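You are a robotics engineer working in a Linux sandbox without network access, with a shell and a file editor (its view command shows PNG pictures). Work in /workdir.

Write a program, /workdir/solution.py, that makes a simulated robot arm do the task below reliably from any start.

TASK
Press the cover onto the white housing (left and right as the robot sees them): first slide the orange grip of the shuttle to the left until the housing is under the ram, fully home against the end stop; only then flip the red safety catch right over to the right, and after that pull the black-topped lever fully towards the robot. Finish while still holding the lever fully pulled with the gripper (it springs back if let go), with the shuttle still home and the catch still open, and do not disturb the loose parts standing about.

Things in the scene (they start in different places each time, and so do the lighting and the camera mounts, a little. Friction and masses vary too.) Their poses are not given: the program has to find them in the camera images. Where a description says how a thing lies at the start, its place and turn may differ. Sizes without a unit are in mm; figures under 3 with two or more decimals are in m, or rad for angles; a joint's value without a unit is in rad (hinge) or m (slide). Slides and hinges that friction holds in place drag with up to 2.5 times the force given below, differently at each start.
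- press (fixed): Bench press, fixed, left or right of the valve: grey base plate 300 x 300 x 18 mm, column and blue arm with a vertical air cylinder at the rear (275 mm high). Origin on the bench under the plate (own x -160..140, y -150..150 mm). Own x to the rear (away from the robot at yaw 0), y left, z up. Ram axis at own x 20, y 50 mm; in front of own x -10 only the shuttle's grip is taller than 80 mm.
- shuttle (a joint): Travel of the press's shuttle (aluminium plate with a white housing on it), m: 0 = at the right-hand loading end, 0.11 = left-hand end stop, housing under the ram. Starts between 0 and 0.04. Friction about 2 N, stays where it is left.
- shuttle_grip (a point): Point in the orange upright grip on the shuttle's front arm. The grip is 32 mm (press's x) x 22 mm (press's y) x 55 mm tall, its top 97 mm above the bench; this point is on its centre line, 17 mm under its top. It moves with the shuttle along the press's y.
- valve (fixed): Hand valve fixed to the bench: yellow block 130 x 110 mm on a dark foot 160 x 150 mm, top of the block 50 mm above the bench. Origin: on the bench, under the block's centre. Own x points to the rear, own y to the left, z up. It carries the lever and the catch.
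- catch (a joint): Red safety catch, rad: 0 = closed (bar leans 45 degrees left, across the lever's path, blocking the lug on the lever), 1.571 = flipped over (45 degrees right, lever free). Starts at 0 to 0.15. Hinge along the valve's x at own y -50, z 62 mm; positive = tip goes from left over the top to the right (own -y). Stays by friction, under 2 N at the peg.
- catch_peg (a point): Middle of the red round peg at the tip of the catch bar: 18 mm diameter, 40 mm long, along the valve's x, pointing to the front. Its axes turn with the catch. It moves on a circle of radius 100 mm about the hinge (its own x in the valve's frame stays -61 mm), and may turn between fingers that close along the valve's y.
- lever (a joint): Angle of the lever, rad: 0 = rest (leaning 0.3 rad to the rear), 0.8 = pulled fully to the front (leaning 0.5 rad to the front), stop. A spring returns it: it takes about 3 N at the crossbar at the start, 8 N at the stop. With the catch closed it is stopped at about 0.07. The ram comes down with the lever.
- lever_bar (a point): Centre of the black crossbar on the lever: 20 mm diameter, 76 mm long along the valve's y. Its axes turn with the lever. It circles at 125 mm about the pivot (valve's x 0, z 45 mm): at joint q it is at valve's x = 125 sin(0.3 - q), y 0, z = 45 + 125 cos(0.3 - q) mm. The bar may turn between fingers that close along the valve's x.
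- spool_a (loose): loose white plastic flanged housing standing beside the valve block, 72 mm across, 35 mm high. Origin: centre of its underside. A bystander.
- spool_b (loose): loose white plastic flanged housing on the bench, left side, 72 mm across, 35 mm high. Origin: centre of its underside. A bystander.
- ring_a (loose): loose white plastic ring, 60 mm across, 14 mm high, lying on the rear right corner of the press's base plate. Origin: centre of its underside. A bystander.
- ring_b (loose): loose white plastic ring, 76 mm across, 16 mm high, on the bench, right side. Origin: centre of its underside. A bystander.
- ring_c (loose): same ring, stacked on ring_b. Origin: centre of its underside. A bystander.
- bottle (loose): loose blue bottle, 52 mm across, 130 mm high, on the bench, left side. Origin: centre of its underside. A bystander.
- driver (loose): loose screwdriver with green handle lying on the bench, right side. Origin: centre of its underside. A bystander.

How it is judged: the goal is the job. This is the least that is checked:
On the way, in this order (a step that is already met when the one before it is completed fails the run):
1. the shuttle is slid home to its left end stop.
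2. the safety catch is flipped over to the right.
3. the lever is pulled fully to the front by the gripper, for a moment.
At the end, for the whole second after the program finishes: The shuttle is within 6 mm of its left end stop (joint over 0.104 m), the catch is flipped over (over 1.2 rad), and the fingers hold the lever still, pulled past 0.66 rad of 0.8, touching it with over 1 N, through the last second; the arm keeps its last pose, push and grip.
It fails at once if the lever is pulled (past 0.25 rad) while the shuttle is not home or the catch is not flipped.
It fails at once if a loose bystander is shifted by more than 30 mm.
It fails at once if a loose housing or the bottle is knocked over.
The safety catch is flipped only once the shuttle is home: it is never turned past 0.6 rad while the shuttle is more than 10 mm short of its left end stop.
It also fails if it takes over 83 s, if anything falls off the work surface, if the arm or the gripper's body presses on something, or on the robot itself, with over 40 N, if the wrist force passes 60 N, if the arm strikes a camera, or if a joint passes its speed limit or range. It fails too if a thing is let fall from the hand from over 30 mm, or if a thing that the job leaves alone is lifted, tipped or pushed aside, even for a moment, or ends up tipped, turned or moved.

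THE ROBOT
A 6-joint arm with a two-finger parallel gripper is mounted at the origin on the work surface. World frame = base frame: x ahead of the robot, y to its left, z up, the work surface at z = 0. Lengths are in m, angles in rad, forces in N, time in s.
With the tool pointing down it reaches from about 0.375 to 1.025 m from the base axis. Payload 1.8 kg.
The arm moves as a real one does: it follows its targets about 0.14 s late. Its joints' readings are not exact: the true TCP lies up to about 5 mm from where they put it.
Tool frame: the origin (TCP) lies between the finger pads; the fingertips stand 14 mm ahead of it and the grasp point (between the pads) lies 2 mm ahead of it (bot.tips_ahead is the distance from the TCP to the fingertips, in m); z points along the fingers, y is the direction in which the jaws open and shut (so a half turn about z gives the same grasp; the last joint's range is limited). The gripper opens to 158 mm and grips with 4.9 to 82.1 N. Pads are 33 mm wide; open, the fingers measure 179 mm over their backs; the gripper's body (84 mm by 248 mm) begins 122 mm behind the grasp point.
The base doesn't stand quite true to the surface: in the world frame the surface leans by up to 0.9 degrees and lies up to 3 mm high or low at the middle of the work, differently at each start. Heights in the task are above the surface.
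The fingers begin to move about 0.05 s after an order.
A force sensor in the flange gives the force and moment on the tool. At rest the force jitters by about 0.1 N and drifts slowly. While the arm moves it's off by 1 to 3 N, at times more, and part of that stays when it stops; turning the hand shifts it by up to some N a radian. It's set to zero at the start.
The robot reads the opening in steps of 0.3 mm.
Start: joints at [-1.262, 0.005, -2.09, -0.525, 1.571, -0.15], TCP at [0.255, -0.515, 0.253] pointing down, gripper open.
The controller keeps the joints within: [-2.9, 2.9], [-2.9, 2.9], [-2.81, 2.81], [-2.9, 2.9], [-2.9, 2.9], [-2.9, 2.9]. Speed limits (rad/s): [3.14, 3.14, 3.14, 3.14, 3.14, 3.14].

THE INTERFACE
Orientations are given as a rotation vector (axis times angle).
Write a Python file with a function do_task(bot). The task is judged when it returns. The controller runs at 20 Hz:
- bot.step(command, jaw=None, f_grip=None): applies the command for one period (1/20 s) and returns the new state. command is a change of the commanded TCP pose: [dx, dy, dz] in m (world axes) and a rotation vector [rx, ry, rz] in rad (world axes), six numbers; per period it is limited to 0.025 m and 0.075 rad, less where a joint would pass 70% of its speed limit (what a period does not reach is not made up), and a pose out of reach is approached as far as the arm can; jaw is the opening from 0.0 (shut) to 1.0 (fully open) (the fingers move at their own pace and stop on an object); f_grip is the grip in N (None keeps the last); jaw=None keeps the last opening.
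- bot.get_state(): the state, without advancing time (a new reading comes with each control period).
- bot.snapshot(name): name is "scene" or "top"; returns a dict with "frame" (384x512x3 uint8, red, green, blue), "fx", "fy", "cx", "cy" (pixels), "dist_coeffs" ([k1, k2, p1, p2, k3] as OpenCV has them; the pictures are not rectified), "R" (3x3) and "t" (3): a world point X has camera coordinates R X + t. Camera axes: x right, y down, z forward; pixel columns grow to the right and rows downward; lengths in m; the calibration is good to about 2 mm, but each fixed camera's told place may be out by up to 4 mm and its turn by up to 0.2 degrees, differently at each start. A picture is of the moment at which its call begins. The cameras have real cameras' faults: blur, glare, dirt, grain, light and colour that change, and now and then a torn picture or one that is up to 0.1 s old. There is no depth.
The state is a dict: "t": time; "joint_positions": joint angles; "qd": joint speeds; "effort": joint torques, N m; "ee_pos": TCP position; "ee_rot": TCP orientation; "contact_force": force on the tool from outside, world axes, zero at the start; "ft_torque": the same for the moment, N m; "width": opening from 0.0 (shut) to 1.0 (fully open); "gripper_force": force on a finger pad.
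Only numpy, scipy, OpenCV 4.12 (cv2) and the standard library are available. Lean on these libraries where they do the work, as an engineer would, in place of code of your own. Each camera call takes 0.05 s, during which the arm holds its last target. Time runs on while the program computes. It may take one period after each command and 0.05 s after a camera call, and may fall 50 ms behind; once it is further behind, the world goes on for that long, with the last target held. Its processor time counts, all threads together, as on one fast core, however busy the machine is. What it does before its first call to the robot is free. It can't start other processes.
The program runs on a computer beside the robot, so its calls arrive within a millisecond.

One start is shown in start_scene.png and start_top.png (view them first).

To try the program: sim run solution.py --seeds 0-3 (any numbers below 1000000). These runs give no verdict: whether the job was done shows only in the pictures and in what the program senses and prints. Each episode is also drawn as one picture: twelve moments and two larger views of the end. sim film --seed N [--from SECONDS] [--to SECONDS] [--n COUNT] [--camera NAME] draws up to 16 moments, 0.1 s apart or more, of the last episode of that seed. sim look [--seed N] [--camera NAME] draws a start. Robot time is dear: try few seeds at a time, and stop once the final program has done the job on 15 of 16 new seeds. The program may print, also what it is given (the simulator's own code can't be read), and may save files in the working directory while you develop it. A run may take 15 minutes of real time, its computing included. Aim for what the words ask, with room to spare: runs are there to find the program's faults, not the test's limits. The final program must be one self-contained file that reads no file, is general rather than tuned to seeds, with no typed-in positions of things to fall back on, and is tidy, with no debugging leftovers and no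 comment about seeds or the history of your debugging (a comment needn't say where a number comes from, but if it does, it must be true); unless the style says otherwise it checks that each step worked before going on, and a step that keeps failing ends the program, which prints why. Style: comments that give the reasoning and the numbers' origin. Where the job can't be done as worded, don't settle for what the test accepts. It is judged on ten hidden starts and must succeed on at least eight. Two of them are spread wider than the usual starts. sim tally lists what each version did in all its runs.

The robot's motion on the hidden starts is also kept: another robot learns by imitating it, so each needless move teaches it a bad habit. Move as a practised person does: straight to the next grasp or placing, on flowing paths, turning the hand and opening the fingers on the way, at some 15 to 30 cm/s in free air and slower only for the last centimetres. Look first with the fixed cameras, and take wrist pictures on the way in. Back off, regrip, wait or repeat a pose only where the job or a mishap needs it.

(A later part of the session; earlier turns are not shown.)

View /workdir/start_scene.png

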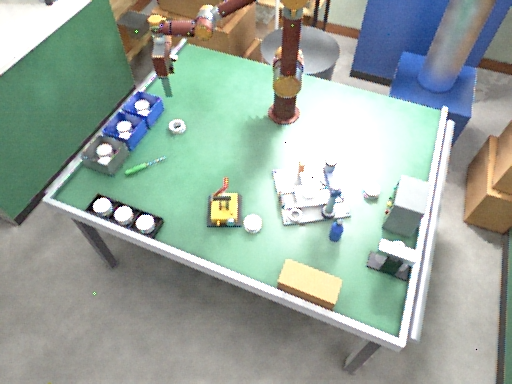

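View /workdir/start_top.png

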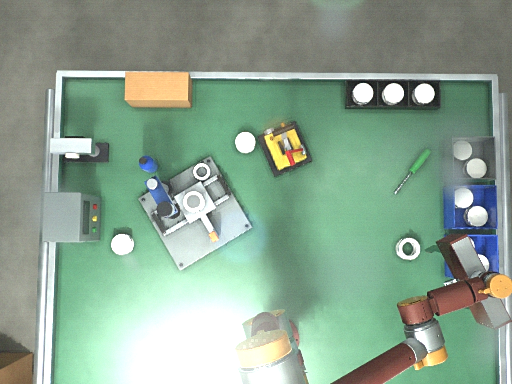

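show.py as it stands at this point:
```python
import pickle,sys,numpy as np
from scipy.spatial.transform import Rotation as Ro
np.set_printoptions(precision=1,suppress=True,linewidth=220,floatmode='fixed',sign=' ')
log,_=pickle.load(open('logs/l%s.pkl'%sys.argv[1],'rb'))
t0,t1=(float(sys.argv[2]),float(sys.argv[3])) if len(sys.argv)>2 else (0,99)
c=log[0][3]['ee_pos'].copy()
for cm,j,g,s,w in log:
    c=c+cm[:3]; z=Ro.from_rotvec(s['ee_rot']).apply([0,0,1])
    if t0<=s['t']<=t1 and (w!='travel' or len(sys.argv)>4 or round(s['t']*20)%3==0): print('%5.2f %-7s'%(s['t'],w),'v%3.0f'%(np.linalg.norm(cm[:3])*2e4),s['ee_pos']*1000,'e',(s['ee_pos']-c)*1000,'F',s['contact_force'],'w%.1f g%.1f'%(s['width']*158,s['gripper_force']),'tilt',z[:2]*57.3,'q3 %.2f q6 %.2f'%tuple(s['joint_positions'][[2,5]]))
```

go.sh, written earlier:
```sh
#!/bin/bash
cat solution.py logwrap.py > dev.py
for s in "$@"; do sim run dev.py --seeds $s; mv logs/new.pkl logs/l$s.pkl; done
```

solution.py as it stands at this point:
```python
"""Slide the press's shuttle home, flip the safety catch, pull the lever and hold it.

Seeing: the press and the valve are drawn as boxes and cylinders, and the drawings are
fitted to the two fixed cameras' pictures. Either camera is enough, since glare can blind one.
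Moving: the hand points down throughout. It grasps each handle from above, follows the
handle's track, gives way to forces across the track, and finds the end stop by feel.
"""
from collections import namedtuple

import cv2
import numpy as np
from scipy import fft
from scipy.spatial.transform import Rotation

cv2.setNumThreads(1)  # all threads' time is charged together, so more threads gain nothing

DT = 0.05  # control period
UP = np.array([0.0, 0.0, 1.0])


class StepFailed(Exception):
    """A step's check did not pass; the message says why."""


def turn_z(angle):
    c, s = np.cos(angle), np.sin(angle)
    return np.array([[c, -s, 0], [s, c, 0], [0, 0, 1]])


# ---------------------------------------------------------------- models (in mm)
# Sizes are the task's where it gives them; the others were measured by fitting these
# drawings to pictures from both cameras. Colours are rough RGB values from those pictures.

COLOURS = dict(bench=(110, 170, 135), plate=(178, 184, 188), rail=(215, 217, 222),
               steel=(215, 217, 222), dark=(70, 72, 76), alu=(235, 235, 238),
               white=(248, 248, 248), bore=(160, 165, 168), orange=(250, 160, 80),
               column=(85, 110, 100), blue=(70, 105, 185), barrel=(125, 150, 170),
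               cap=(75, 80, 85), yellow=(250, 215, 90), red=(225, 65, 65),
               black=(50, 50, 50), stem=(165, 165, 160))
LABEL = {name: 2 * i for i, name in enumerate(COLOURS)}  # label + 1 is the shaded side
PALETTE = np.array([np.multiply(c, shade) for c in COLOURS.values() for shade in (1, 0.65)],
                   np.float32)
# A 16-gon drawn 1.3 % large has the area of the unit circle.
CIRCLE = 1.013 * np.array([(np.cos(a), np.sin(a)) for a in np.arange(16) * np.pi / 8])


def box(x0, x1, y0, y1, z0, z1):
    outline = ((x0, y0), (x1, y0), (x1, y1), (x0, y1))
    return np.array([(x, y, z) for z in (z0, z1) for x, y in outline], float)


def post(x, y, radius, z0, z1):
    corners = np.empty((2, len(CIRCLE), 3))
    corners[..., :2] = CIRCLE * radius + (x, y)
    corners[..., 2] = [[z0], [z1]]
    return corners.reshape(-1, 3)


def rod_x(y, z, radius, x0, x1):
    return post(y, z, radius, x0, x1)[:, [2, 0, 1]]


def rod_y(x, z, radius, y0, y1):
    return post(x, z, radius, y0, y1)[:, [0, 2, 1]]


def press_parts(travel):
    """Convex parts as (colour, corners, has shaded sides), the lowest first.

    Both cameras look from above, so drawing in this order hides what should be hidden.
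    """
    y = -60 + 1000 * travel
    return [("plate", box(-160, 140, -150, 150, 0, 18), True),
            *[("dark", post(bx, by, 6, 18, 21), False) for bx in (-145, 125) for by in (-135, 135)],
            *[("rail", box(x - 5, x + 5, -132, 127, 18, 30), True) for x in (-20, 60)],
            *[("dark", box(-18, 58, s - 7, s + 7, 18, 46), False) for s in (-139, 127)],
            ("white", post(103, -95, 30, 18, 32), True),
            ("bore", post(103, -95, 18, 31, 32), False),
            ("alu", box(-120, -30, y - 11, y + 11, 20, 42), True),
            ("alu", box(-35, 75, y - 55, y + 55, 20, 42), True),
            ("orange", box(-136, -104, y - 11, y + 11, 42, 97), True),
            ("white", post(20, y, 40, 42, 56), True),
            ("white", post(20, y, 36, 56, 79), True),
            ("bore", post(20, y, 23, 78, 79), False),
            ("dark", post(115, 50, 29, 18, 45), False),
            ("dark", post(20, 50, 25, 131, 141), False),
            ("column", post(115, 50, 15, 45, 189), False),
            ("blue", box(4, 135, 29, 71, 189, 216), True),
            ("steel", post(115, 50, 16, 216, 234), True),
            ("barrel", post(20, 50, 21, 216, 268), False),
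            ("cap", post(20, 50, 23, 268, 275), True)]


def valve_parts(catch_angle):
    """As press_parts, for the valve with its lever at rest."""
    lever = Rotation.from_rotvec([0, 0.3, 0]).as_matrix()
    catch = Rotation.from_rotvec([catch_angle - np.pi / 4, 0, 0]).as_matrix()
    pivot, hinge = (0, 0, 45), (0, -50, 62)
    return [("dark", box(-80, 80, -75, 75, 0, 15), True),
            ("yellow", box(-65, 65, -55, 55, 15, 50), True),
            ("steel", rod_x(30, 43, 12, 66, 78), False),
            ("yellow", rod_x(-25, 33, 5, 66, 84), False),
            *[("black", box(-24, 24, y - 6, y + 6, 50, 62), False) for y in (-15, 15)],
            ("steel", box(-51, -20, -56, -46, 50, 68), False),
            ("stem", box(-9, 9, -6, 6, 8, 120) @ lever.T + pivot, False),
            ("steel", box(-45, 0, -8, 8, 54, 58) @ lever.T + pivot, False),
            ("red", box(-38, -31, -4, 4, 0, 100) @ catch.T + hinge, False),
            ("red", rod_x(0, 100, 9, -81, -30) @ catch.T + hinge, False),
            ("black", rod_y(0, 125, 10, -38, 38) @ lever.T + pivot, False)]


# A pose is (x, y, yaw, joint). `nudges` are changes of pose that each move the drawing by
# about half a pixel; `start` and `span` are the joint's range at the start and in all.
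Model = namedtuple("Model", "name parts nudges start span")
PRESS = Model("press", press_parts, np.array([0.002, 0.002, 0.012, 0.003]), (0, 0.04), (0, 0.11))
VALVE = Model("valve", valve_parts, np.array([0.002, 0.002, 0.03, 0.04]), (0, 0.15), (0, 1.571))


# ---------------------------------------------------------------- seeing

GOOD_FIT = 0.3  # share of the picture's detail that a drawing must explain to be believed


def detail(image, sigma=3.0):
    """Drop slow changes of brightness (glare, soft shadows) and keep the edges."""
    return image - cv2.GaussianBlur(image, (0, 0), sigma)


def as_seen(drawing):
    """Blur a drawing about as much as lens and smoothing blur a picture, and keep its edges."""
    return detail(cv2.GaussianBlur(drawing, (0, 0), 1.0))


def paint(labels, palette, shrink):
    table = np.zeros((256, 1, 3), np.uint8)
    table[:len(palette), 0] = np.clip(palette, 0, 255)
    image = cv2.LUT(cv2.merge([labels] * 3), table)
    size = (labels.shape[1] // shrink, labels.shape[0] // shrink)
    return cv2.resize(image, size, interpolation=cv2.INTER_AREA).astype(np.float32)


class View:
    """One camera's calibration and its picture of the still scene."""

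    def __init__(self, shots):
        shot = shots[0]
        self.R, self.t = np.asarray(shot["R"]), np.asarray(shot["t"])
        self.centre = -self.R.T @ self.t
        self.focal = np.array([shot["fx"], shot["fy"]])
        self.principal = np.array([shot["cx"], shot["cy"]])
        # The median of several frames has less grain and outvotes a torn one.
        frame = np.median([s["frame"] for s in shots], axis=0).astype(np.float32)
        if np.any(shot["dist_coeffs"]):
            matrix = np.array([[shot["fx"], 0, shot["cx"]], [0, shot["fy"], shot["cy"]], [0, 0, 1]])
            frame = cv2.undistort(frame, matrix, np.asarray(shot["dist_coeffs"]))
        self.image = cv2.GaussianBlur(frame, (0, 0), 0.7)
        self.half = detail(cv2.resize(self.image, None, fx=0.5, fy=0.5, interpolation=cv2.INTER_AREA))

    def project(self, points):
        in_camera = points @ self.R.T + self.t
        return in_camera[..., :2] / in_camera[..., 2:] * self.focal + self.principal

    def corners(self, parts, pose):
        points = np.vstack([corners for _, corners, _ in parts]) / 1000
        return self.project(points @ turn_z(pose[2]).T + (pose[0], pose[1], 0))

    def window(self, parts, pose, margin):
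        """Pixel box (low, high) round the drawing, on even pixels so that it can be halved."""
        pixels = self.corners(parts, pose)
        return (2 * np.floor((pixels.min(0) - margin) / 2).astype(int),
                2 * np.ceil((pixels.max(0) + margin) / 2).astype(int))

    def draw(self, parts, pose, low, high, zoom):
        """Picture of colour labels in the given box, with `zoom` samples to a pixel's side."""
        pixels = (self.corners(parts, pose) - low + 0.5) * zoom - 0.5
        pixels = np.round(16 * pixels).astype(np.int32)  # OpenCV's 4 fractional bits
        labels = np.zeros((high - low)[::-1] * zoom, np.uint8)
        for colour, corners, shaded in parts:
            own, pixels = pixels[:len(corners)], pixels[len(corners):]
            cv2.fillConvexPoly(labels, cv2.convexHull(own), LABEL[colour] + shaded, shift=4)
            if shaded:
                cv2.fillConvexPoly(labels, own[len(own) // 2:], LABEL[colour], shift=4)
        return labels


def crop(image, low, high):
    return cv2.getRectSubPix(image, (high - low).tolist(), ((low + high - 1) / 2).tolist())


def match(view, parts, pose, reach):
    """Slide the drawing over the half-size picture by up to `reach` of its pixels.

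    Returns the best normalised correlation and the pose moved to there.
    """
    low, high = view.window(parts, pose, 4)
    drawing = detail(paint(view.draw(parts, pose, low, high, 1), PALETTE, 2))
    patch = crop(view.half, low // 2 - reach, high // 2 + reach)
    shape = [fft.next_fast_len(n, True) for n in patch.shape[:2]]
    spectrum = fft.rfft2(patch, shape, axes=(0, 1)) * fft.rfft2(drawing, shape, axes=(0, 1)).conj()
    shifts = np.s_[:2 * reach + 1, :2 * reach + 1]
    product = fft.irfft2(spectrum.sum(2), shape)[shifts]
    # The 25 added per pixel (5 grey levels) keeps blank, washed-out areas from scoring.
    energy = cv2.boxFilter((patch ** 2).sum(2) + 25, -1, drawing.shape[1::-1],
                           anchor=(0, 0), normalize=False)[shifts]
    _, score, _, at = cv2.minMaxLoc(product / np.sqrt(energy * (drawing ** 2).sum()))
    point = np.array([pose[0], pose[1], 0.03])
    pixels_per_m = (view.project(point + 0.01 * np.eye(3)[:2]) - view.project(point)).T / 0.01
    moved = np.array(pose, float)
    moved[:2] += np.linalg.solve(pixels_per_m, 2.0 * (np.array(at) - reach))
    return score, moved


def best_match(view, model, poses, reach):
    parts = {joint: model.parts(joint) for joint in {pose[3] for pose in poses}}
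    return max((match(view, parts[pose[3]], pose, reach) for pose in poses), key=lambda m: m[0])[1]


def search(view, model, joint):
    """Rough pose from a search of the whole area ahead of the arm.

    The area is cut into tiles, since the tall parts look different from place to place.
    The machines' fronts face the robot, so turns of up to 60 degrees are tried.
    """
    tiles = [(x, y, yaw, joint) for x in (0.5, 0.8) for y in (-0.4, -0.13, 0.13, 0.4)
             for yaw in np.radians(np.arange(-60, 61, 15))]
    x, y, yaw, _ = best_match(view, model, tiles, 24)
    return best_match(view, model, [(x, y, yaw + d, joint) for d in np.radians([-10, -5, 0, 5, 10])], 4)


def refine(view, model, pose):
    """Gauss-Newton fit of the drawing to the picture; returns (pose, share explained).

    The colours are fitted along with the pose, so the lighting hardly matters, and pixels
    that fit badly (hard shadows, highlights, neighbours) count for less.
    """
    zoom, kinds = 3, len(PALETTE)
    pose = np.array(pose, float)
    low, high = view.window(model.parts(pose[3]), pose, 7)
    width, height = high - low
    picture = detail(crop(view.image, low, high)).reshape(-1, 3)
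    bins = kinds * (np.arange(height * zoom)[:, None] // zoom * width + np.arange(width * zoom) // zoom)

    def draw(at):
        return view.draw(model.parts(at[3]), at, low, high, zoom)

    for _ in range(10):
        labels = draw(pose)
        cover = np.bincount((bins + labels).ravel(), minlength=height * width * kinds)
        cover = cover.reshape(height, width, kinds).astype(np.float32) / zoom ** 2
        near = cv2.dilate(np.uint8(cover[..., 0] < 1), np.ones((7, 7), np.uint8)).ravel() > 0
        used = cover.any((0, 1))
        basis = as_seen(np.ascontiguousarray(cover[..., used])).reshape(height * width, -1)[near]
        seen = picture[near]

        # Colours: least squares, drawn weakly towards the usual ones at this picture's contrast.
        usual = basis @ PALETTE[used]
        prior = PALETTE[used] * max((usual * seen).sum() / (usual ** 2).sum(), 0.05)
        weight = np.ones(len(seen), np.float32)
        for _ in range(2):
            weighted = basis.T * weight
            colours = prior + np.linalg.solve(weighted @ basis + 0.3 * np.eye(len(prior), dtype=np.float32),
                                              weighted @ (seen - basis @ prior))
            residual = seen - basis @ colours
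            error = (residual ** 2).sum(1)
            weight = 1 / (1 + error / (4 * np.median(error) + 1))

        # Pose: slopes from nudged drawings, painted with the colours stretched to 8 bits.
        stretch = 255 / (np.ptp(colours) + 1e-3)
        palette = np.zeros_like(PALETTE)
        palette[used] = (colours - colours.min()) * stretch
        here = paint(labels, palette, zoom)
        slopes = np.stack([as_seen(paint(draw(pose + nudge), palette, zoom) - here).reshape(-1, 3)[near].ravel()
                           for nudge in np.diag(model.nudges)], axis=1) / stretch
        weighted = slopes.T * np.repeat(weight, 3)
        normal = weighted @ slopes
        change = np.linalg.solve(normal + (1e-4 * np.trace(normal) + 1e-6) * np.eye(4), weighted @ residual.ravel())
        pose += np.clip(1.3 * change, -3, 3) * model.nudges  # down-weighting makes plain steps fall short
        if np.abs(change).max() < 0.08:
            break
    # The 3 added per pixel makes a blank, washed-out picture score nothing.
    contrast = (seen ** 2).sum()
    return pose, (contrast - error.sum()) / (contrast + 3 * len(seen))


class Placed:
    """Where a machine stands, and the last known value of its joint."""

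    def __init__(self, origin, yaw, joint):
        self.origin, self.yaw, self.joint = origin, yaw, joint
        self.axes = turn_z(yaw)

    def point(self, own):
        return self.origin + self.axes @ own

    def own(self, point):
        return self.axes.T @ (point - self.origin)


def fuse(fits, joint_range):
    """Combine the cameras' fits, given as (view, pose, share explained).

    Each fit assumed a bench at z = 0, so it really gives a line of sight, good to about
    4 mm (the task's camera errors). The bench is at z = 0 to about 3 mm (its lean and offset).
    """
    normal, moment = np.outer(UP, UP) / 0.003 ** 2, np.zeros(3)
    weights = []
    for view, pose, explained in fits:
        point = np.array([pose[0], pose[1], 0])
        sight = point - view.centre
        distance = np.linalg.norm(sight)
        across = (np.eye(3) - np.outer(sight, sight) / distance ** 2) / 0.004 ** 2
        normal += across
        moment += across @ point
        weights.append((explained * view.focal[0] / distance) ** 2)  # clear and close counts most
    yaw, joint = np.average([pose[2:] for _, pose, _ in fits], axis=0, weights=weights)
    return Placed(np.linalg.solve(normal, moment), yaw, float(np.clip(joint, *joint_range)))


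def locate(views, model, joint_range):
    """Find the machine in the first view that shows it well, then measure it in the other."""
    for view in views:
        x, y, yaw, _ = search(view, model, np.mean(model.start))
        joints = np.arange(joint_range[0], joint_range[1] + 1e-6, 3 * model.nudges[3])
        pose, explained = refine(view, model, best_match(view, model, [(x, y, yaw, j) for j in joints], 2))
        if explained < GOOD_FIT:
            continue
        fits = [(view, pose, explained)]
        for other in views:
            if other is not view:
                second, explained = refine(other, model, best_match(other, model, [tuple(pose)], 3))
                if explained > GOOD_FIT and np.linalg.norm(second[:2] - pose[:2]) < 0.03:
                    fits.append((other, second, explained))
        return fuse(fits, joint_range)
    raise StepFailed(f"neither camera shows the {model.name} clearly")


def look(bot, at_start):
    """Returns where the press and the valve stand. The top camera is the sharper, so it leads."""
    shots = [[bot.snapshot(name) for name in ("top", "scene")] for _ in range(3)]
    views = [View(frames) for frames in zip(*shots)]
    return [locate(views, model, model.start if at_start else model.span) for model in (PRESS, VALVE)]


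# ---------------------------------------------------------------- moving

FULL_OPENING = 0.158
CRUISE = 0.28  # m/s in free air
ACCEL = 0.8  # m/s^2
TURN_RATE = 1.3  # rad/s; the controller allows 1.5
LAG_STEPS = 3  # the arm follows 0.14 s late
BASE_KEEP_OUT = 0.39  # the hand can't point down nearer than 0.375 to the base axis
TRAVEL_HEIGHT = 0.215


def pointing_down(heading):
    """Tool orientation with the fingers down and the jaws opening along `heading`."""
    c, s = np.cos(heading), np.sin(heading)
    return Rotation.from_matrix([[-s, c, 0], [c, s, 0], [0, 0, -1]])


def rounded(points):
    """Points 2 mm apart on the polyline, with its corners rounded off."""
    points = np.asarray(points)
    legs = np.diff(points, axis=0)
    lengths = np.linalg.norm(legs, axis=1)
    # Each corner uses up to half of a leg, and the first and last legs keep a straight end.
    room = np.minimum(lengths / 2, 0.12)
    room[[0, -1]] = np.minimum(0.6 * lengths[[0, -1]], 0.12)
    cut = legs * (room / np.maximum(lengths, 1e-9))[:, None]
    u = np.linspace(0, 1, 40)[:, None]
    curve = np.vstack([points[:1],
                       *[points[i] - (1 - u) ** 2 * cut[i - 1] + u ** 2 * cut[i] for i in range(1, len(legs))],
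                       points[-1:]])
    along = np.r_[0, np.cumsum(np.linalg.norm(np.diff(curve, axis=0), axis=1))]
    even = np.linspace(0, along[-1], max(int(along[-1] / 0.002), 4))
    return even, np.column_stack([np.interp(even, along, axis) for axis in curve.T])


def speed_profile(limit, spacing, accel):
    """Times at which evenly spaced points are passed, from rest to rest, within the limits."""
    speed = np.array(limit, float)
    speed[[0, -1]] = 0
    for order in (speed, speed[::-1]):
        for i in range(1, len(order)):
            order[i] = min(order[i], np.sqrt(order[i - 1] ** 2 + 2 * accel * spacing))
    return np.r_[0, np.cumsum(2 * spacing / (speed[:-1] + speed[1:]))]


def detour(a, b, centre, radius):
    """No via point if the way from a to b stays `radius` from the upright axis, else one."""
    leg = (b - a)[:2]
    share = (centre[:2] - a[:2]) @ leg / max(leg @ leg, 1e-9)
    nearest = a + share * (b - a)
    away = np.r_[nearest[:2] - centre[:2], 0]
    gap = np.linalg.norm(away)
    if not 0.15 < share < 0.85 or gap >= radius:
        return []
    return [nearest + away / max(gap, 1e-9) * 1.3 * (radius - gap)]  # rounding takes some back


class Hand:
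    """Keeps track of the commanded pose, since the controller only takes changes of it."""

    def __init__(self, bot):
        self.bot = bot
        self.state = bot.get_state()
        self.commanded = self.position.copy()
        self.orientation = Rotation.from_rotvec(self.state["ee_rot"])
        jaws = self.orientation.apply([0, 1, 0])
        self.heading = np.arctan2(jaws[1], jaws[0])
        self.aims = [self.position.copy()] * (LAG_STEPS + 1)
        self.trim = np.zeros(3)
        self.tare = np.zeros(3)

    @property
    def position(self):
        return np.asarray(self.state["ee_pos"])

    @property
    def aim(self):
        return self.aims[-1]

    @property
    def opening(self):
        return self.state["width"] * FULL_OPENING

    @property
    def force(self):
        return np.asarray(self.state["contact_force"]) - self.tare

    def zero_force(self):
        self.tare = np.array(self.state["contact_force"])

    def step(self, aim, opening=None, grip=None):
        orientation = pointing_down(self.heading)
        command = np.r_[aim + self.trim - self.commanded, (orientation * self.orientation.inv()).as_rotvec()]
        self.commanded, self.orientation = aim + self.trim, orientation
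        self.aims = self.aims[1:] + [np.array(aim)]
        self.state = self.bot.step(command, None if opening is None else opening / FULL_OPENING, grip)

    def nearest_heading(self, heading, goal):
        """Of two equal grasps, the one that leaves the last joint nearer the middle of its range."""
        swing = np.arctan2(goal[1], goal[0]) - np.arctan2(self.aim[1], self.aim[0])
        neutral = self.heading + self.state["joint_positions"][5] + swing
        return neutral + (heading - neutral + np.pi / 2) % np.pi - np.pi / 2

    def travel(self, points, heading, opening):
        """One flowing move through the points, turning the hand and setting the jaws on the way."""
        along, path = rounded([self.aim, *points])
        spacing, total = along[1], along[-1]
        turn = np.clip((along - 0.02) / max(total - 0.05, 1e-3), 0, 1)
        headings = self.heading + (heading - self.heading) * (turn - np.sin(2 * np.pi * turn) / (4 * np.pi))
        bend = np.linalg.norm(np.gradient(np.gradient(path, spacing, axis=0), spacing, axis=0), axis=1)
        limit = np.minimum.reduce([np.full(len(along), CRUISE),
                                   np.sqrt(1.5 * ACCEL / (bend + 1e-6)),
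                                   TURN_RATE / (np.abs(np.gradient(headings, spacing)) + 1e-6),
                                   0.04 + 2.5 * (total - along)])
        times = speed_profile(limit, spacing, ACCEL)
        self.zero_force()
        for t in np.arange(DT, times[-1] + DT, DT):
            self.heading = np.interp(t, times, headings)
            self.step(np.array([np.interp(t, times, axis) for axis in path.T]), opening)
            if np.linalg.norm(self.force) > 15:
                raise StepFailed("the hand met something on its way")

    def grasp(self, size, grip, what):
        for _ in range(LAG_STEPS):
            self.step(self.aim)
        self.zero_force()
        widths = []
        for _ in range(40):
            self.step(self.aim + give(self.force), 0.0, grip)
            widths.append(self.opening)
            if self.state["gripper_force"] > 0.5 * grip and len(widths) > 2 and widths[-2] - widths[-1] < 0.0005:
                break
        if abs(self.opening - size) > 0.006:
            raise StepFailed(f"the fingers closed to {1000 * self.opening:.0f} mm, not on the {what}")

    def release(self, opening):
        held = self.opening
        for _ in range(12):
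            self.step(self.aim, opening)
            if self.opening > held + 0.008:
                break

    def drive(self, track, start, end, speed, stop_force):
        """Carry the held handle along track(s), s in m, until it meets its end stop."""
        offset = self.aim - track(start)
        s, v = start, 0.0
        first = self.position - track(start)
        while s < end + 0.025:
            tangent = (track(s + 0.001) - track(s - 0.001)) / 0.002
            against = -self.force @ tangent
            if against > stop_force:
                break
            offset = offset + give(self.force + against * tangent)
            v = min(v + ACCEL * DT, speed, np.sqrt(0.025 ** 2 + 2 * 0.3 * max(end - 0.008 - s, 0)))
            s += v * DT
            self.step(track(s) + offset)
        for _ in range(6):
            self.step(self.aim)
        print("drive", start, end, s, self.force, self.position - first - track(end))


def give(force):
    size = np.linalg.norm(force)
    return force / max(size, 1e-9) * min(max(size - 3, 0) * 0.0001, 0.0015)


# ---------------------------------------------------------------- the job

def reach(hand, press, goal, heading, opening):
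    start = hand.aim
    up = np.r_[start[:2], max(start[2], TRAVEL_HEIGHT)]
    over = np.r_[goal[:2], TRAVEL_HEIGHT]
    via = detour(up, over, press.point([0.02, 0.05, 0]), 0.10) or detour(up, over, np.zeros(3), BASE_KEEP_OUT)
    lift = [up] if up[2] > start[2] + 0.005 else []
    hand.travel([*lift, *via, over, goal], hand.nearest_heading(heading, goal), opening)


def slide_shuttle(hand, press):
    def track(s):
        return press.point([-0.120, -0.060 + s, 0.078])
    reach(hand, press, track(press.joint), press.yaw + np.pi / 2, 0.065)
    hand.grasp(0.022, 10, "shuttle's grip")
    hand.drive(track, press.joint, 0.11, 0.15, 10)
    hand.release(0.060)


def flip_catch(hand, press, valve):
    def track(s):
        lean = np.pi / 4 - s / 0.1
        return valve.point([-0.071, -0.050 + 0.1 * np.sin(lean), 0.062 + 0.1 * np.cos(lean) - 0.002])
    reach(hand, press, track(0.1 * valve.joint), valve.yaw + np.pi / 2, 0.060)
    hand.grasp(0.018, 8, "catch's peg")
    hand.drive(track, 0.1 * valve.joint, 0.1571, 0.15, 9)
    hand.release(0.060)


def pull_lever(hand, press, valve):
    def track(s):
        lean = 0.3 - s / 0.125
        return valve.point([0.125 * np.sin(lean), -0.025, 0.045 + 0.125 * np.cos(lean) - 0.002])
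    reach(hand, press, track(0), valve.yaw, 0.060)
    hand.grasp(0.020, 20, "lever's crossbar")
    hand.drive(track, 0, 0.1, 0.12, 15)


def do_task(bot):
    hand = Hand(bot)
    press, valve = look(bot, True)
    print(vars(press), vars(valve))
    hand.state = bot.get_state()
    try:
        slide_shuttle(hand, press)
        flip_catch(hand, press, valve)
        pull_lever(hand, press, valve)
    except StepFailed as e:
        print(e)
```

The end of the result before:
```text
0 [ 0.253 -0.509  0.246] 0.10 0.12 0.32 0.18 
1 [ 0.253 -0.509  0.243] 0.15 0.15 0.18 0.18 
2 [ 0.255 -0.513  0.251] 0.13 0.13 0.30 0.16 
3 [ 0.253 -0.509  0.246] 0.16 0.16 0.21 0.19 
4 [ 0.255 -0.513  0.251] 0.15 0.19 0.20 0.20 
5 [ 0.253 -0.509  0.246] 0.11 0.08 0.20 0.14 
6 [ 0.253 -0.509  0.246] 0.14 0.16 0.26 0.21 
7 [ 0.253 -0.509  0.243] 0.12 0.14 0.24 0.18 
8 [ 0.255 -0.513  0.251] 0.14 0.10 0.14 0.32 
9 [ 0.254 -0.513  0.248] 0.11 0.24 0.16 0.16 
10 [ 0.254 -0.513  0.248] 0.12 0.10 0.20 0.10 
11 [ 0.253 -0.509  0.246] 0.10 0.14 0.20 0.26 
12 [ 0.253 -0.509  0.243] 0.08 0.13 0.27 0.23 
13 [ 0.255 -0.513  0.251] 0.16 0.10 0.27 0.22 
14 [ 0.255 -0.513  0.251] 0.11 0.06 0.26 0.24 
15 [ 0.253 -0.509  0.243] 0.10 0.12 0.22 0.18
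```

```bash
cd /workdir; python3 - <<'E'
s=open('see_part.py').read()
s=s.replace("""GOOD_FIT = 0.3  # share of the picture's detail that a drawing must explain to be believed
""","""# Share of the picture's detail that a drawing explains. Measured: 0.46 to 0.86 on the
# machine itself, at most 0.32 on anything else on the bench.
FAIR_FIT = 0.35
SURE_FIT = 0.5
""")
a=s.index("def locate("); b=s.index("def look(")
s=s[:a]+'''def locate(views, model, joint_range):
    """Find the machine in the view that shows it well, then measure it in the other too."""
    joints = np.arange(joint_range[0], joint_range[1] + 1e-6, 3 * model.nudges[3])
    finds = []
    for view in views:
        x, y, yaw, _ = search(view, model, np.mean(model.start))
        finds.append((view, *refine(view, model, best_match(view, model, [(x, y, yaw, j) for j in joints], 2))))
        if finds[-1][2] > SURE_FIT:
            break
    fits = [max(finds, key=lambda find: find[2])]
    lead, pose, explained = fits[0]
    if explained < FAIR_FIT:
        raise StepFailed(f"neither camera shows the {model.name} clearly")
    for view in views:
        if view is not lead:
            second, explained = refine(view, model, best_match(view, model, [pose], 3))
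            # Within their calibration errors the cameras can't disagree by 30 mm.
            if explained > FAIR_FIT and np.linalg.norm(second[:2] - pose[:2]) < 0.03:
                fits.append((view, second, explained))
    return fuse(fits, joint_range)


'''+s[b:]
s=s.replace("""    def own(self, point):
        return self.axes.T @ (point - self.origin)

""","").replace("the last known value of its joint","the value of its joint when it was seen")
s=s.replace("""        return self.origin + self.axes @ own

""","""        return self.origin + self.axes @ own


""").replace("own\n\n\n\ndef","own\n\n\ndef")
open('see_part.py','w').write(s)
E
cat > move_part.py <<'E'


# ---------------------------------------------------------------- moving

# The controller's target begins at the task's start pose; the arm itself sags up to 1 cm
# from it until it first moves, so the first reading can't be used for this.
START = np.array([0.255, -0.515, 0.253])
FULL_OPENING = 0.158
CRUISE = 0.28  # m/s in free air
ACCEL = 0.8  # m/s^2
TURN_RATE = 1.3  # rad/s; the controller allows 1.5
BUMP = 15  # N; well over the few N by which the sensor is off while the arm moves
JAM = 25  # N along a track; the handles need 8 at most, and the wrist may take 60
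CREEP = 0.025  # m/s into an end stop: the arm's 0.14 s of lag then adds under 4 mm
STOP_TOLERANCE = 0.015  # 10 mm of camera error and 5 mm of arm error


def unit(vector):
    return vector / max(np.linalg.norm(vector), 1e-9)


def pointing_down(heading):
    """Tool orientation with the fingers down and the jaws opening along `heading`."""
    c, s = np.cos(heading), np.sin(heading)
    return Rotation.from_matrix([[-s, c, 0], [c, s, 0], [0, 0, -1]])


def rounded(points):
    """Distances along, and points 2 mm apart on, the polyline with its corners rounded off."""
    points = np.asarray(points)
    legs = np.diff(points, axis=0)
    lengths = np.linalg.norm(legs, axis=1)
    # Two corners share a leg; the first and last legs keep 40 % straight, beside the handles.
    shares = np.full(len(legs), 0.5)
    shares[[0, -1]] = 0.6
    cuts = [unit(leg) * min(share * length, 0.12) for leg, share, length in zip(legs, shares, lengths)]
    u = np.linspace(0, 1, 40)[:, None]
    corners = [points[i] - (1 - u) ** 2 * cuts[i - 1] + u ** 2 * cuts[i] for i in range(1, len(legs))]
    curve = np.vstack([points[0], *corners, points[-1]])
    along = np.r_[0, np.cumsum(np.linalg.norm(np.diff(curve, axis=0), axis=1))]
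    even = np.linspace(0, along[-1], max(int(along[-1] / 0.002), 4))
    return even, np.column_stack([np.interp(even, along, axis) for axis in curve.T])


def timing(speed_limits, spacing):
    """Times at which evenly spaced points are passed, from rest to rest, within the limits."""
    speeds = np.array(speed_limits)
    speeds[[0, -1]] = 0
    for run in (speeds, speeds[::-1]):
        for i in range(1, len(run)):
            run[i] = min(run[i], np.sqrt(run[i - 1] ** 2 + 2 * ACCEL * spacing))
    return np.r_[0, np.cumsum(2 * spacing / (speeds[:-1] + speeds[1:]))]


def detour(a, b, centre, radius):
    """A list of the via point, if one is needed, that keeps a-b `radius` from an upright axis."""
    leg = (b - a)[:2]
    share = (centre[:2] - a[:2]) @ leg / max(leg @ leg, 1e-9)
    nearest = a + share * (b - a)
    away = np.r_[nearest[:2] - centre[:2], 0]
    lack = radius - np.linalg.norm(away)
    if lack <= 0 or not 0.05 < share < 0.95:
        return []
    return [nearest + unit(away) * 1.3 * lack]  # rounding the corner takes some of it back


def give_way(force, gain):
    """One period's move with a force, ignoring the 3 N that the sensor may be off by."""
    return unit(force) * min(max(np.linalg.norm(force) - 3, 0) * gain, 0.001)


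class Hand:
    """The downward-pointing gripper. Keeps the target pose, as the controller only takes changes."""

    def __init__(self, bot):
        self.bot = bot
        self.state = bot.get_state()
        self.aim = START.copy()
        jaws = Rotation.from_rotvec(self.state["ee_rot"]).apply([0, 1, 0])
        self.heading = np.arctan2(jaws[1], jaws[0])
        self.tare = np.zeros(3)

    @property
    def position(self):
        return np.asarray(self.state["ee_pos"])

    @property
    def opening(self):
        return self.state["width"] * FULL_OPENING

    @property
    def force(self):
        return np.asarray(self.state["contact_force"]) - self.tare

    def step(self, aim, heading=None, opening=None, grip=None):
        heading = self.heading if heading is None else heading
        command = np.r_[aim - self.aim, 0, 0, heading - self.heading]
        self.aim, self.heading = aim, heading
        self.state = self.bot.step(command, None if opening is None else opening / FULL_OPENING, grip)

    def easier_heading(self, heading, goal):
        """Of the two equal grasps, the one that leaves the last joint nearer its middle."""
        swing = np.arctan2(goal[1], goal[0]) - np.arctan2(self.aim[1], self.aim[0])
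        neutral = self.heading + self.state["joint_positions"][5] + swing
        return neutral + (heading - neutral + np.pi / 2) % np.pi - np.pi / 2

    def travel(self, points, heading, opening):
        """One flowing move through the points, turning the hand and setting the jaws on the way."""
        along, path = rounded([self.aim, *points])
        spacing, total = along[1], along[-1]
        # No turning in the first 20 and last 30 mm, where a handle is between the fingers.
        turned = np.clip((along - 0.02) / max(total - 0.05, 1e-3), 0, 1)
        headings = self.heading + (heading - self.heading) * (turned - np.sin(2 * np.pi * turned) / (4 * np.pi))
        bend = np.linalg.norm(np.gradient(np.gradient(path, spacing, axis=0), spacing, axis=0), axis=1)
        times = timing(np.minimum.reduce([np.full(len(along), CRUISE),
                                          np.sqrt(1.5 * ACCEL / (bend + 1e-6)),
                                          TURN_RATE / (np.abs(np.gradient(headings, spacing)) + 1e-6),
                                          0.04 + 3 * (total - along)]), spacing)  # slow for the last cm
        self.tare += self.force
        for t in np.arange(DT, times[-1] + DT, DT):
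            self.step(np.array([np.interp(t, times, axis) for axis in path.T]),
                      np.interp(t, times, headings), opening)
            if np.linalg.norm(self.force) > BUMP:
                raise StepFailed("the hand met something on its way")
            self.tare += 0.3 * self.force  # turning shifts the zero, but slowly next to a bump

    def grasp(self, size, grip, name):
        """Close on a handle of the given size, letting it centre the hand."""
        jaws = pointing_down(self.heading).apply([0, 1, 0])
        for _ in range(30):
            before = self.opening
            sideways = self.force @ jaws
            self.step(self.aim + give_way(sideways * jaws, 1e-4), opening=0, grip=grip)
            if self.state["gripper_force"] < 0.5 and self.opening > size + 0.02:
                self.tare += 0.5 * self.force  # nothing is touched yet, and the arm is settling
            closed = self.state["gripper_force"] > grip / 2 and before - self.opening < 0.0005
            if closed and self.opening < size + 0.002:
                break
        self.check_hold(size, f"the fingers did not close on the {name}")

    def check_hold(self, size, complaint):
        if abs(self.opening - size) > 0.005:
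            raise StepFailed(f"{complaint} (they are {1000 * self.opening:.0f} mm apart)")

    def drive(self, handle):
        """Carry the grasped handle along its track until the end stop is felt, and rest on it."""
        offset = self.aim - handle.track(handle.start)
        sent = reached = handle.start
        history, speed = [], 0.0
        while True:
            # Slow down to a creep 6 mm short of where the stop should be.
            braking = np.sqrt(CREEP ** 2 + ACCEL * max(handle.end - 0.006 - sent, 0))
            speed = min(speed + ACCEL * DT, handle.speed, braking)
            sent += speed * DT
            self.step(handle.track(sent) + offset)
            self.check_hold(handle.size, f"the {handle.name} slipped from the fingers")

            forward = unit(handle.track(reached + 0.001) - handle.track(reached))
            reached += (self.position - offset - handle.track(reached)) @ forward
            history.append(reached)
            resistance = -self.force @ forward
            # The track is only known to some mm, so yield across it. Arm and handle are
            # stiff and the arm lags, so a higher gain than this would ring.
            offset += give_way(self.force + resistance * forward, 3e-5)

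            # Stalled: under a third of creeping speed, once the arm has had time to get going.
            stalled = len(history) > 8 and history[-1] - history[-3] < 2 * DT * CREEP / 3
            if resistance > JAM or (stalled and resistance > handle.stop_force):
                break
            if reached > handle.end + STOP_TOLERANCE or sent > handle.end + 2 * STOP_TOLERANCE:
                raise StepFailed(f"the {handle.name} met no end stop")
        if reached < handle.end - STOP_TOLERANCE:
            raise StepFailed(f"the {handle.name} stuck {1000 * (handle.end - reached):.0f} mm short of its stop")
        self.step(self.aim - CREEP * 0.1 * forward)  # take back what the lag would still add

    def release(self, opening):
        """Stop pushing and open, waiting only until the pads are clear."""
        held = self.opening
        for _ in range(20):
            self.step(self.aim, opening=opening)
            if self.opening > held + 0.004:
                return
        raise StepFailed("the fingers did not open")


# ---------------------------------------------------------------- the job

# The fingertips, 14 mm under the TCP, then clear the valve's lever (175 mm) with room for
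# the height errors, and the gripper's body clears the press (275 mm).
TRAVEL_HEIGHT = 0.215
BASE_KEEP_OUT = 0.39  # the hand can't point down nearer than 0.375 to the base axis
TOWER_KEEP_OUT = 0.10  # the air cylinder's 25 mm, the open fingers' 45 mm, and 30 mm to spare
CLEARANCE = 0.04  # jaws open this much wider than a handle: twice the worst error on each side
ATTEMPTS = 3

# track(s) is where the TCP holds the handle after s metres of its travel; it now stands at
# `start` and has its stop at `end`. The stop is pressed with about `stop_force`.
Handle = namedtuple("Handle", "name track start end heading size grip speed stop_force")


def shuttle_grip(press, valve):
    """Jaws along the slide: one finger pushes squarely, and the gripper's long body lies
    across the front of the press, clear of the air cylinder. Drag is 5 N at most."""
    def track(s):
        return press.point([-0.120, -0.060 + s, 0.080])
    return Handle("shuttle's grip", track, press.joint, 0.11, press.yaw + np.pi / 2,
                  size=0.022, grip=8, speed=0.15, stop_force=8)


def catch_peg(press, valve):
    """The pads sit 8 mm forward of the peg's middle, to stay clear of the catch's bar, and
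    grip lightly so that the peg can turn between them. Drag is 5 N at most."""
    def track(s):
        lean = np.pi / 4 - s / 0.1
        return valve.point([-0.069, -0.050 + 0.1 * np.sin(lean), 0.060 + 0.1 * np.cos(lean)])
    return Handle("catch's peg", track, 0.1 * valve.joint, 0.1 * 1.571, valve.yaw + np.pi / 2,
                  size=0.018, grip=8, speed=0.15, stop_force=8)


def lever_bar(press, valve):
    """The bar is held by its right half: at the middle, the leaning stem would wedge the
    fingertips apart. The spring takes 8 N at the stop."""
    def track(s):
        lean = 0.3 - s / 0.125
        return valve.point([0.125 * np.sin(lean), -0.025, 0.043 + 0.125 * np.cos(lean)])
    return Handle("lever's crossbar", track, 0.0, 0.125 * 0.8, valve.yaw,
                  size=0.020, grip=15, speed=0.12, stop_force=12)


def go_to(hand, press, goal, heading, opening):
    """Up, across and down in one move, bending round the air cylinder or the robot's base."""
    up = np.r_[hand.aim[:2], max(hand.aim[2], TRAVEL_HEIGHT)]
    over = np.r_[goal[:2], max(goal[2], TRAVEL_HEIGHT)]
    via = (detour(up, over, press.point([0.02, 0.05, 0]), TOWER_KEEP_OUT)
           or detour(up, over, np.zeros(3), BASE_KEEP_OUT))
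    points = [hand.aim]
    for point in (up, *via, over, goal):
        if np.linalg.norm(point - points[-1]) > 1e-4:
            points.append(point)
    if len(points) > 1:
        hand.travel(points[1:], hand.easier_heading(heading, goal), opening)


def work(hand, press, handle, let_go):
    """Fetch the handle and drive it to its stop."""
    # Aiming 3 mm along the track makes the closing fingers ease the handle off the stop
    # that it may be resting on, not wedge it against it.
    handle = handle._replace(start=min(handle.start + 0.003, handle.end))
    opening = handle.size + CLEARANCE
    go_to(hand, press, handle.track(handle.start), handle.heading, opening)
    hand.grasp(handle.size, handle.grip, handle.name)
    hand.drive(handle)
    if let_go:
        hand.release(opening)
        return
    for _ in range(5):  # let the lagging arm come to rest before the hold is checked
        hand.step(hand.aim)
    hand.check_hold(handle.size, f"the {handle.name} slipped from the fingers")


def withdraw(hand, press):
    """After a mishap: stop pushing, let go, and return to the start, out of the cameras' way."""
    for _ in range(8):
        error = hand.position - hand.aim
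        hand.step(hand.aim + unit(error) * min(np.linalg.norm(error) / 2, 0.01), opening=0.022 + CLEARANCE)
    go_to(hand, press, START, hand.heading, None)
    for _ in range(4):
        hand.step(hand.aim)


def do_task(bot):
    hand = Hand(bot)
    jobs = [shuttle_grip, catch_peg, lever_bar]
    machines, untouched, failures = None, True, 0
    while jobs:
        try:
            machines = machines or look(bot, untouched)
            untouched = False
            work(hand, machines[0], jobs[0](*machines), let_go=len(jobs) > 1)
            jobs, failures = jobs[1:], 0
        except StepFailed as why:
            failures += 1
            if failures == ATTEMPTS:
                print(f"Stopped after {ATTEMPTS} attempts: {why}.")
                return
            print(f"Trying again: {why}.")
            if machines:
                withdraw(hand, machines[0])
            machines = None
    print("Shuttle home, catch open, lever held at its stop.")
E
cat >> logwrap.py <<'E'

_drive = Hand.drive
def drive(self, h):
    p0 = self.position.copy(); a0 = self.aim.copy()
    try: _drive(self, h)
    finally:
        f = unit(h.track(h.end + .001) - h.track(h.end)); e = self.position - h.track(h.end)
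        print('%s t=%.1f start %.0f  stop err %.1f  pos-track %s  F %s w %.1f' % (h.name, self.state['t'], h.start*1e3, 1e3*e@f, (1e3*e).round(1), self.force.round(1), self.opening*1e3))
Hand.drive = drive
E
cat see_part.py move_part.py > solution.py; ./go.sh 0; python3 show.py 0 3.9 99
```

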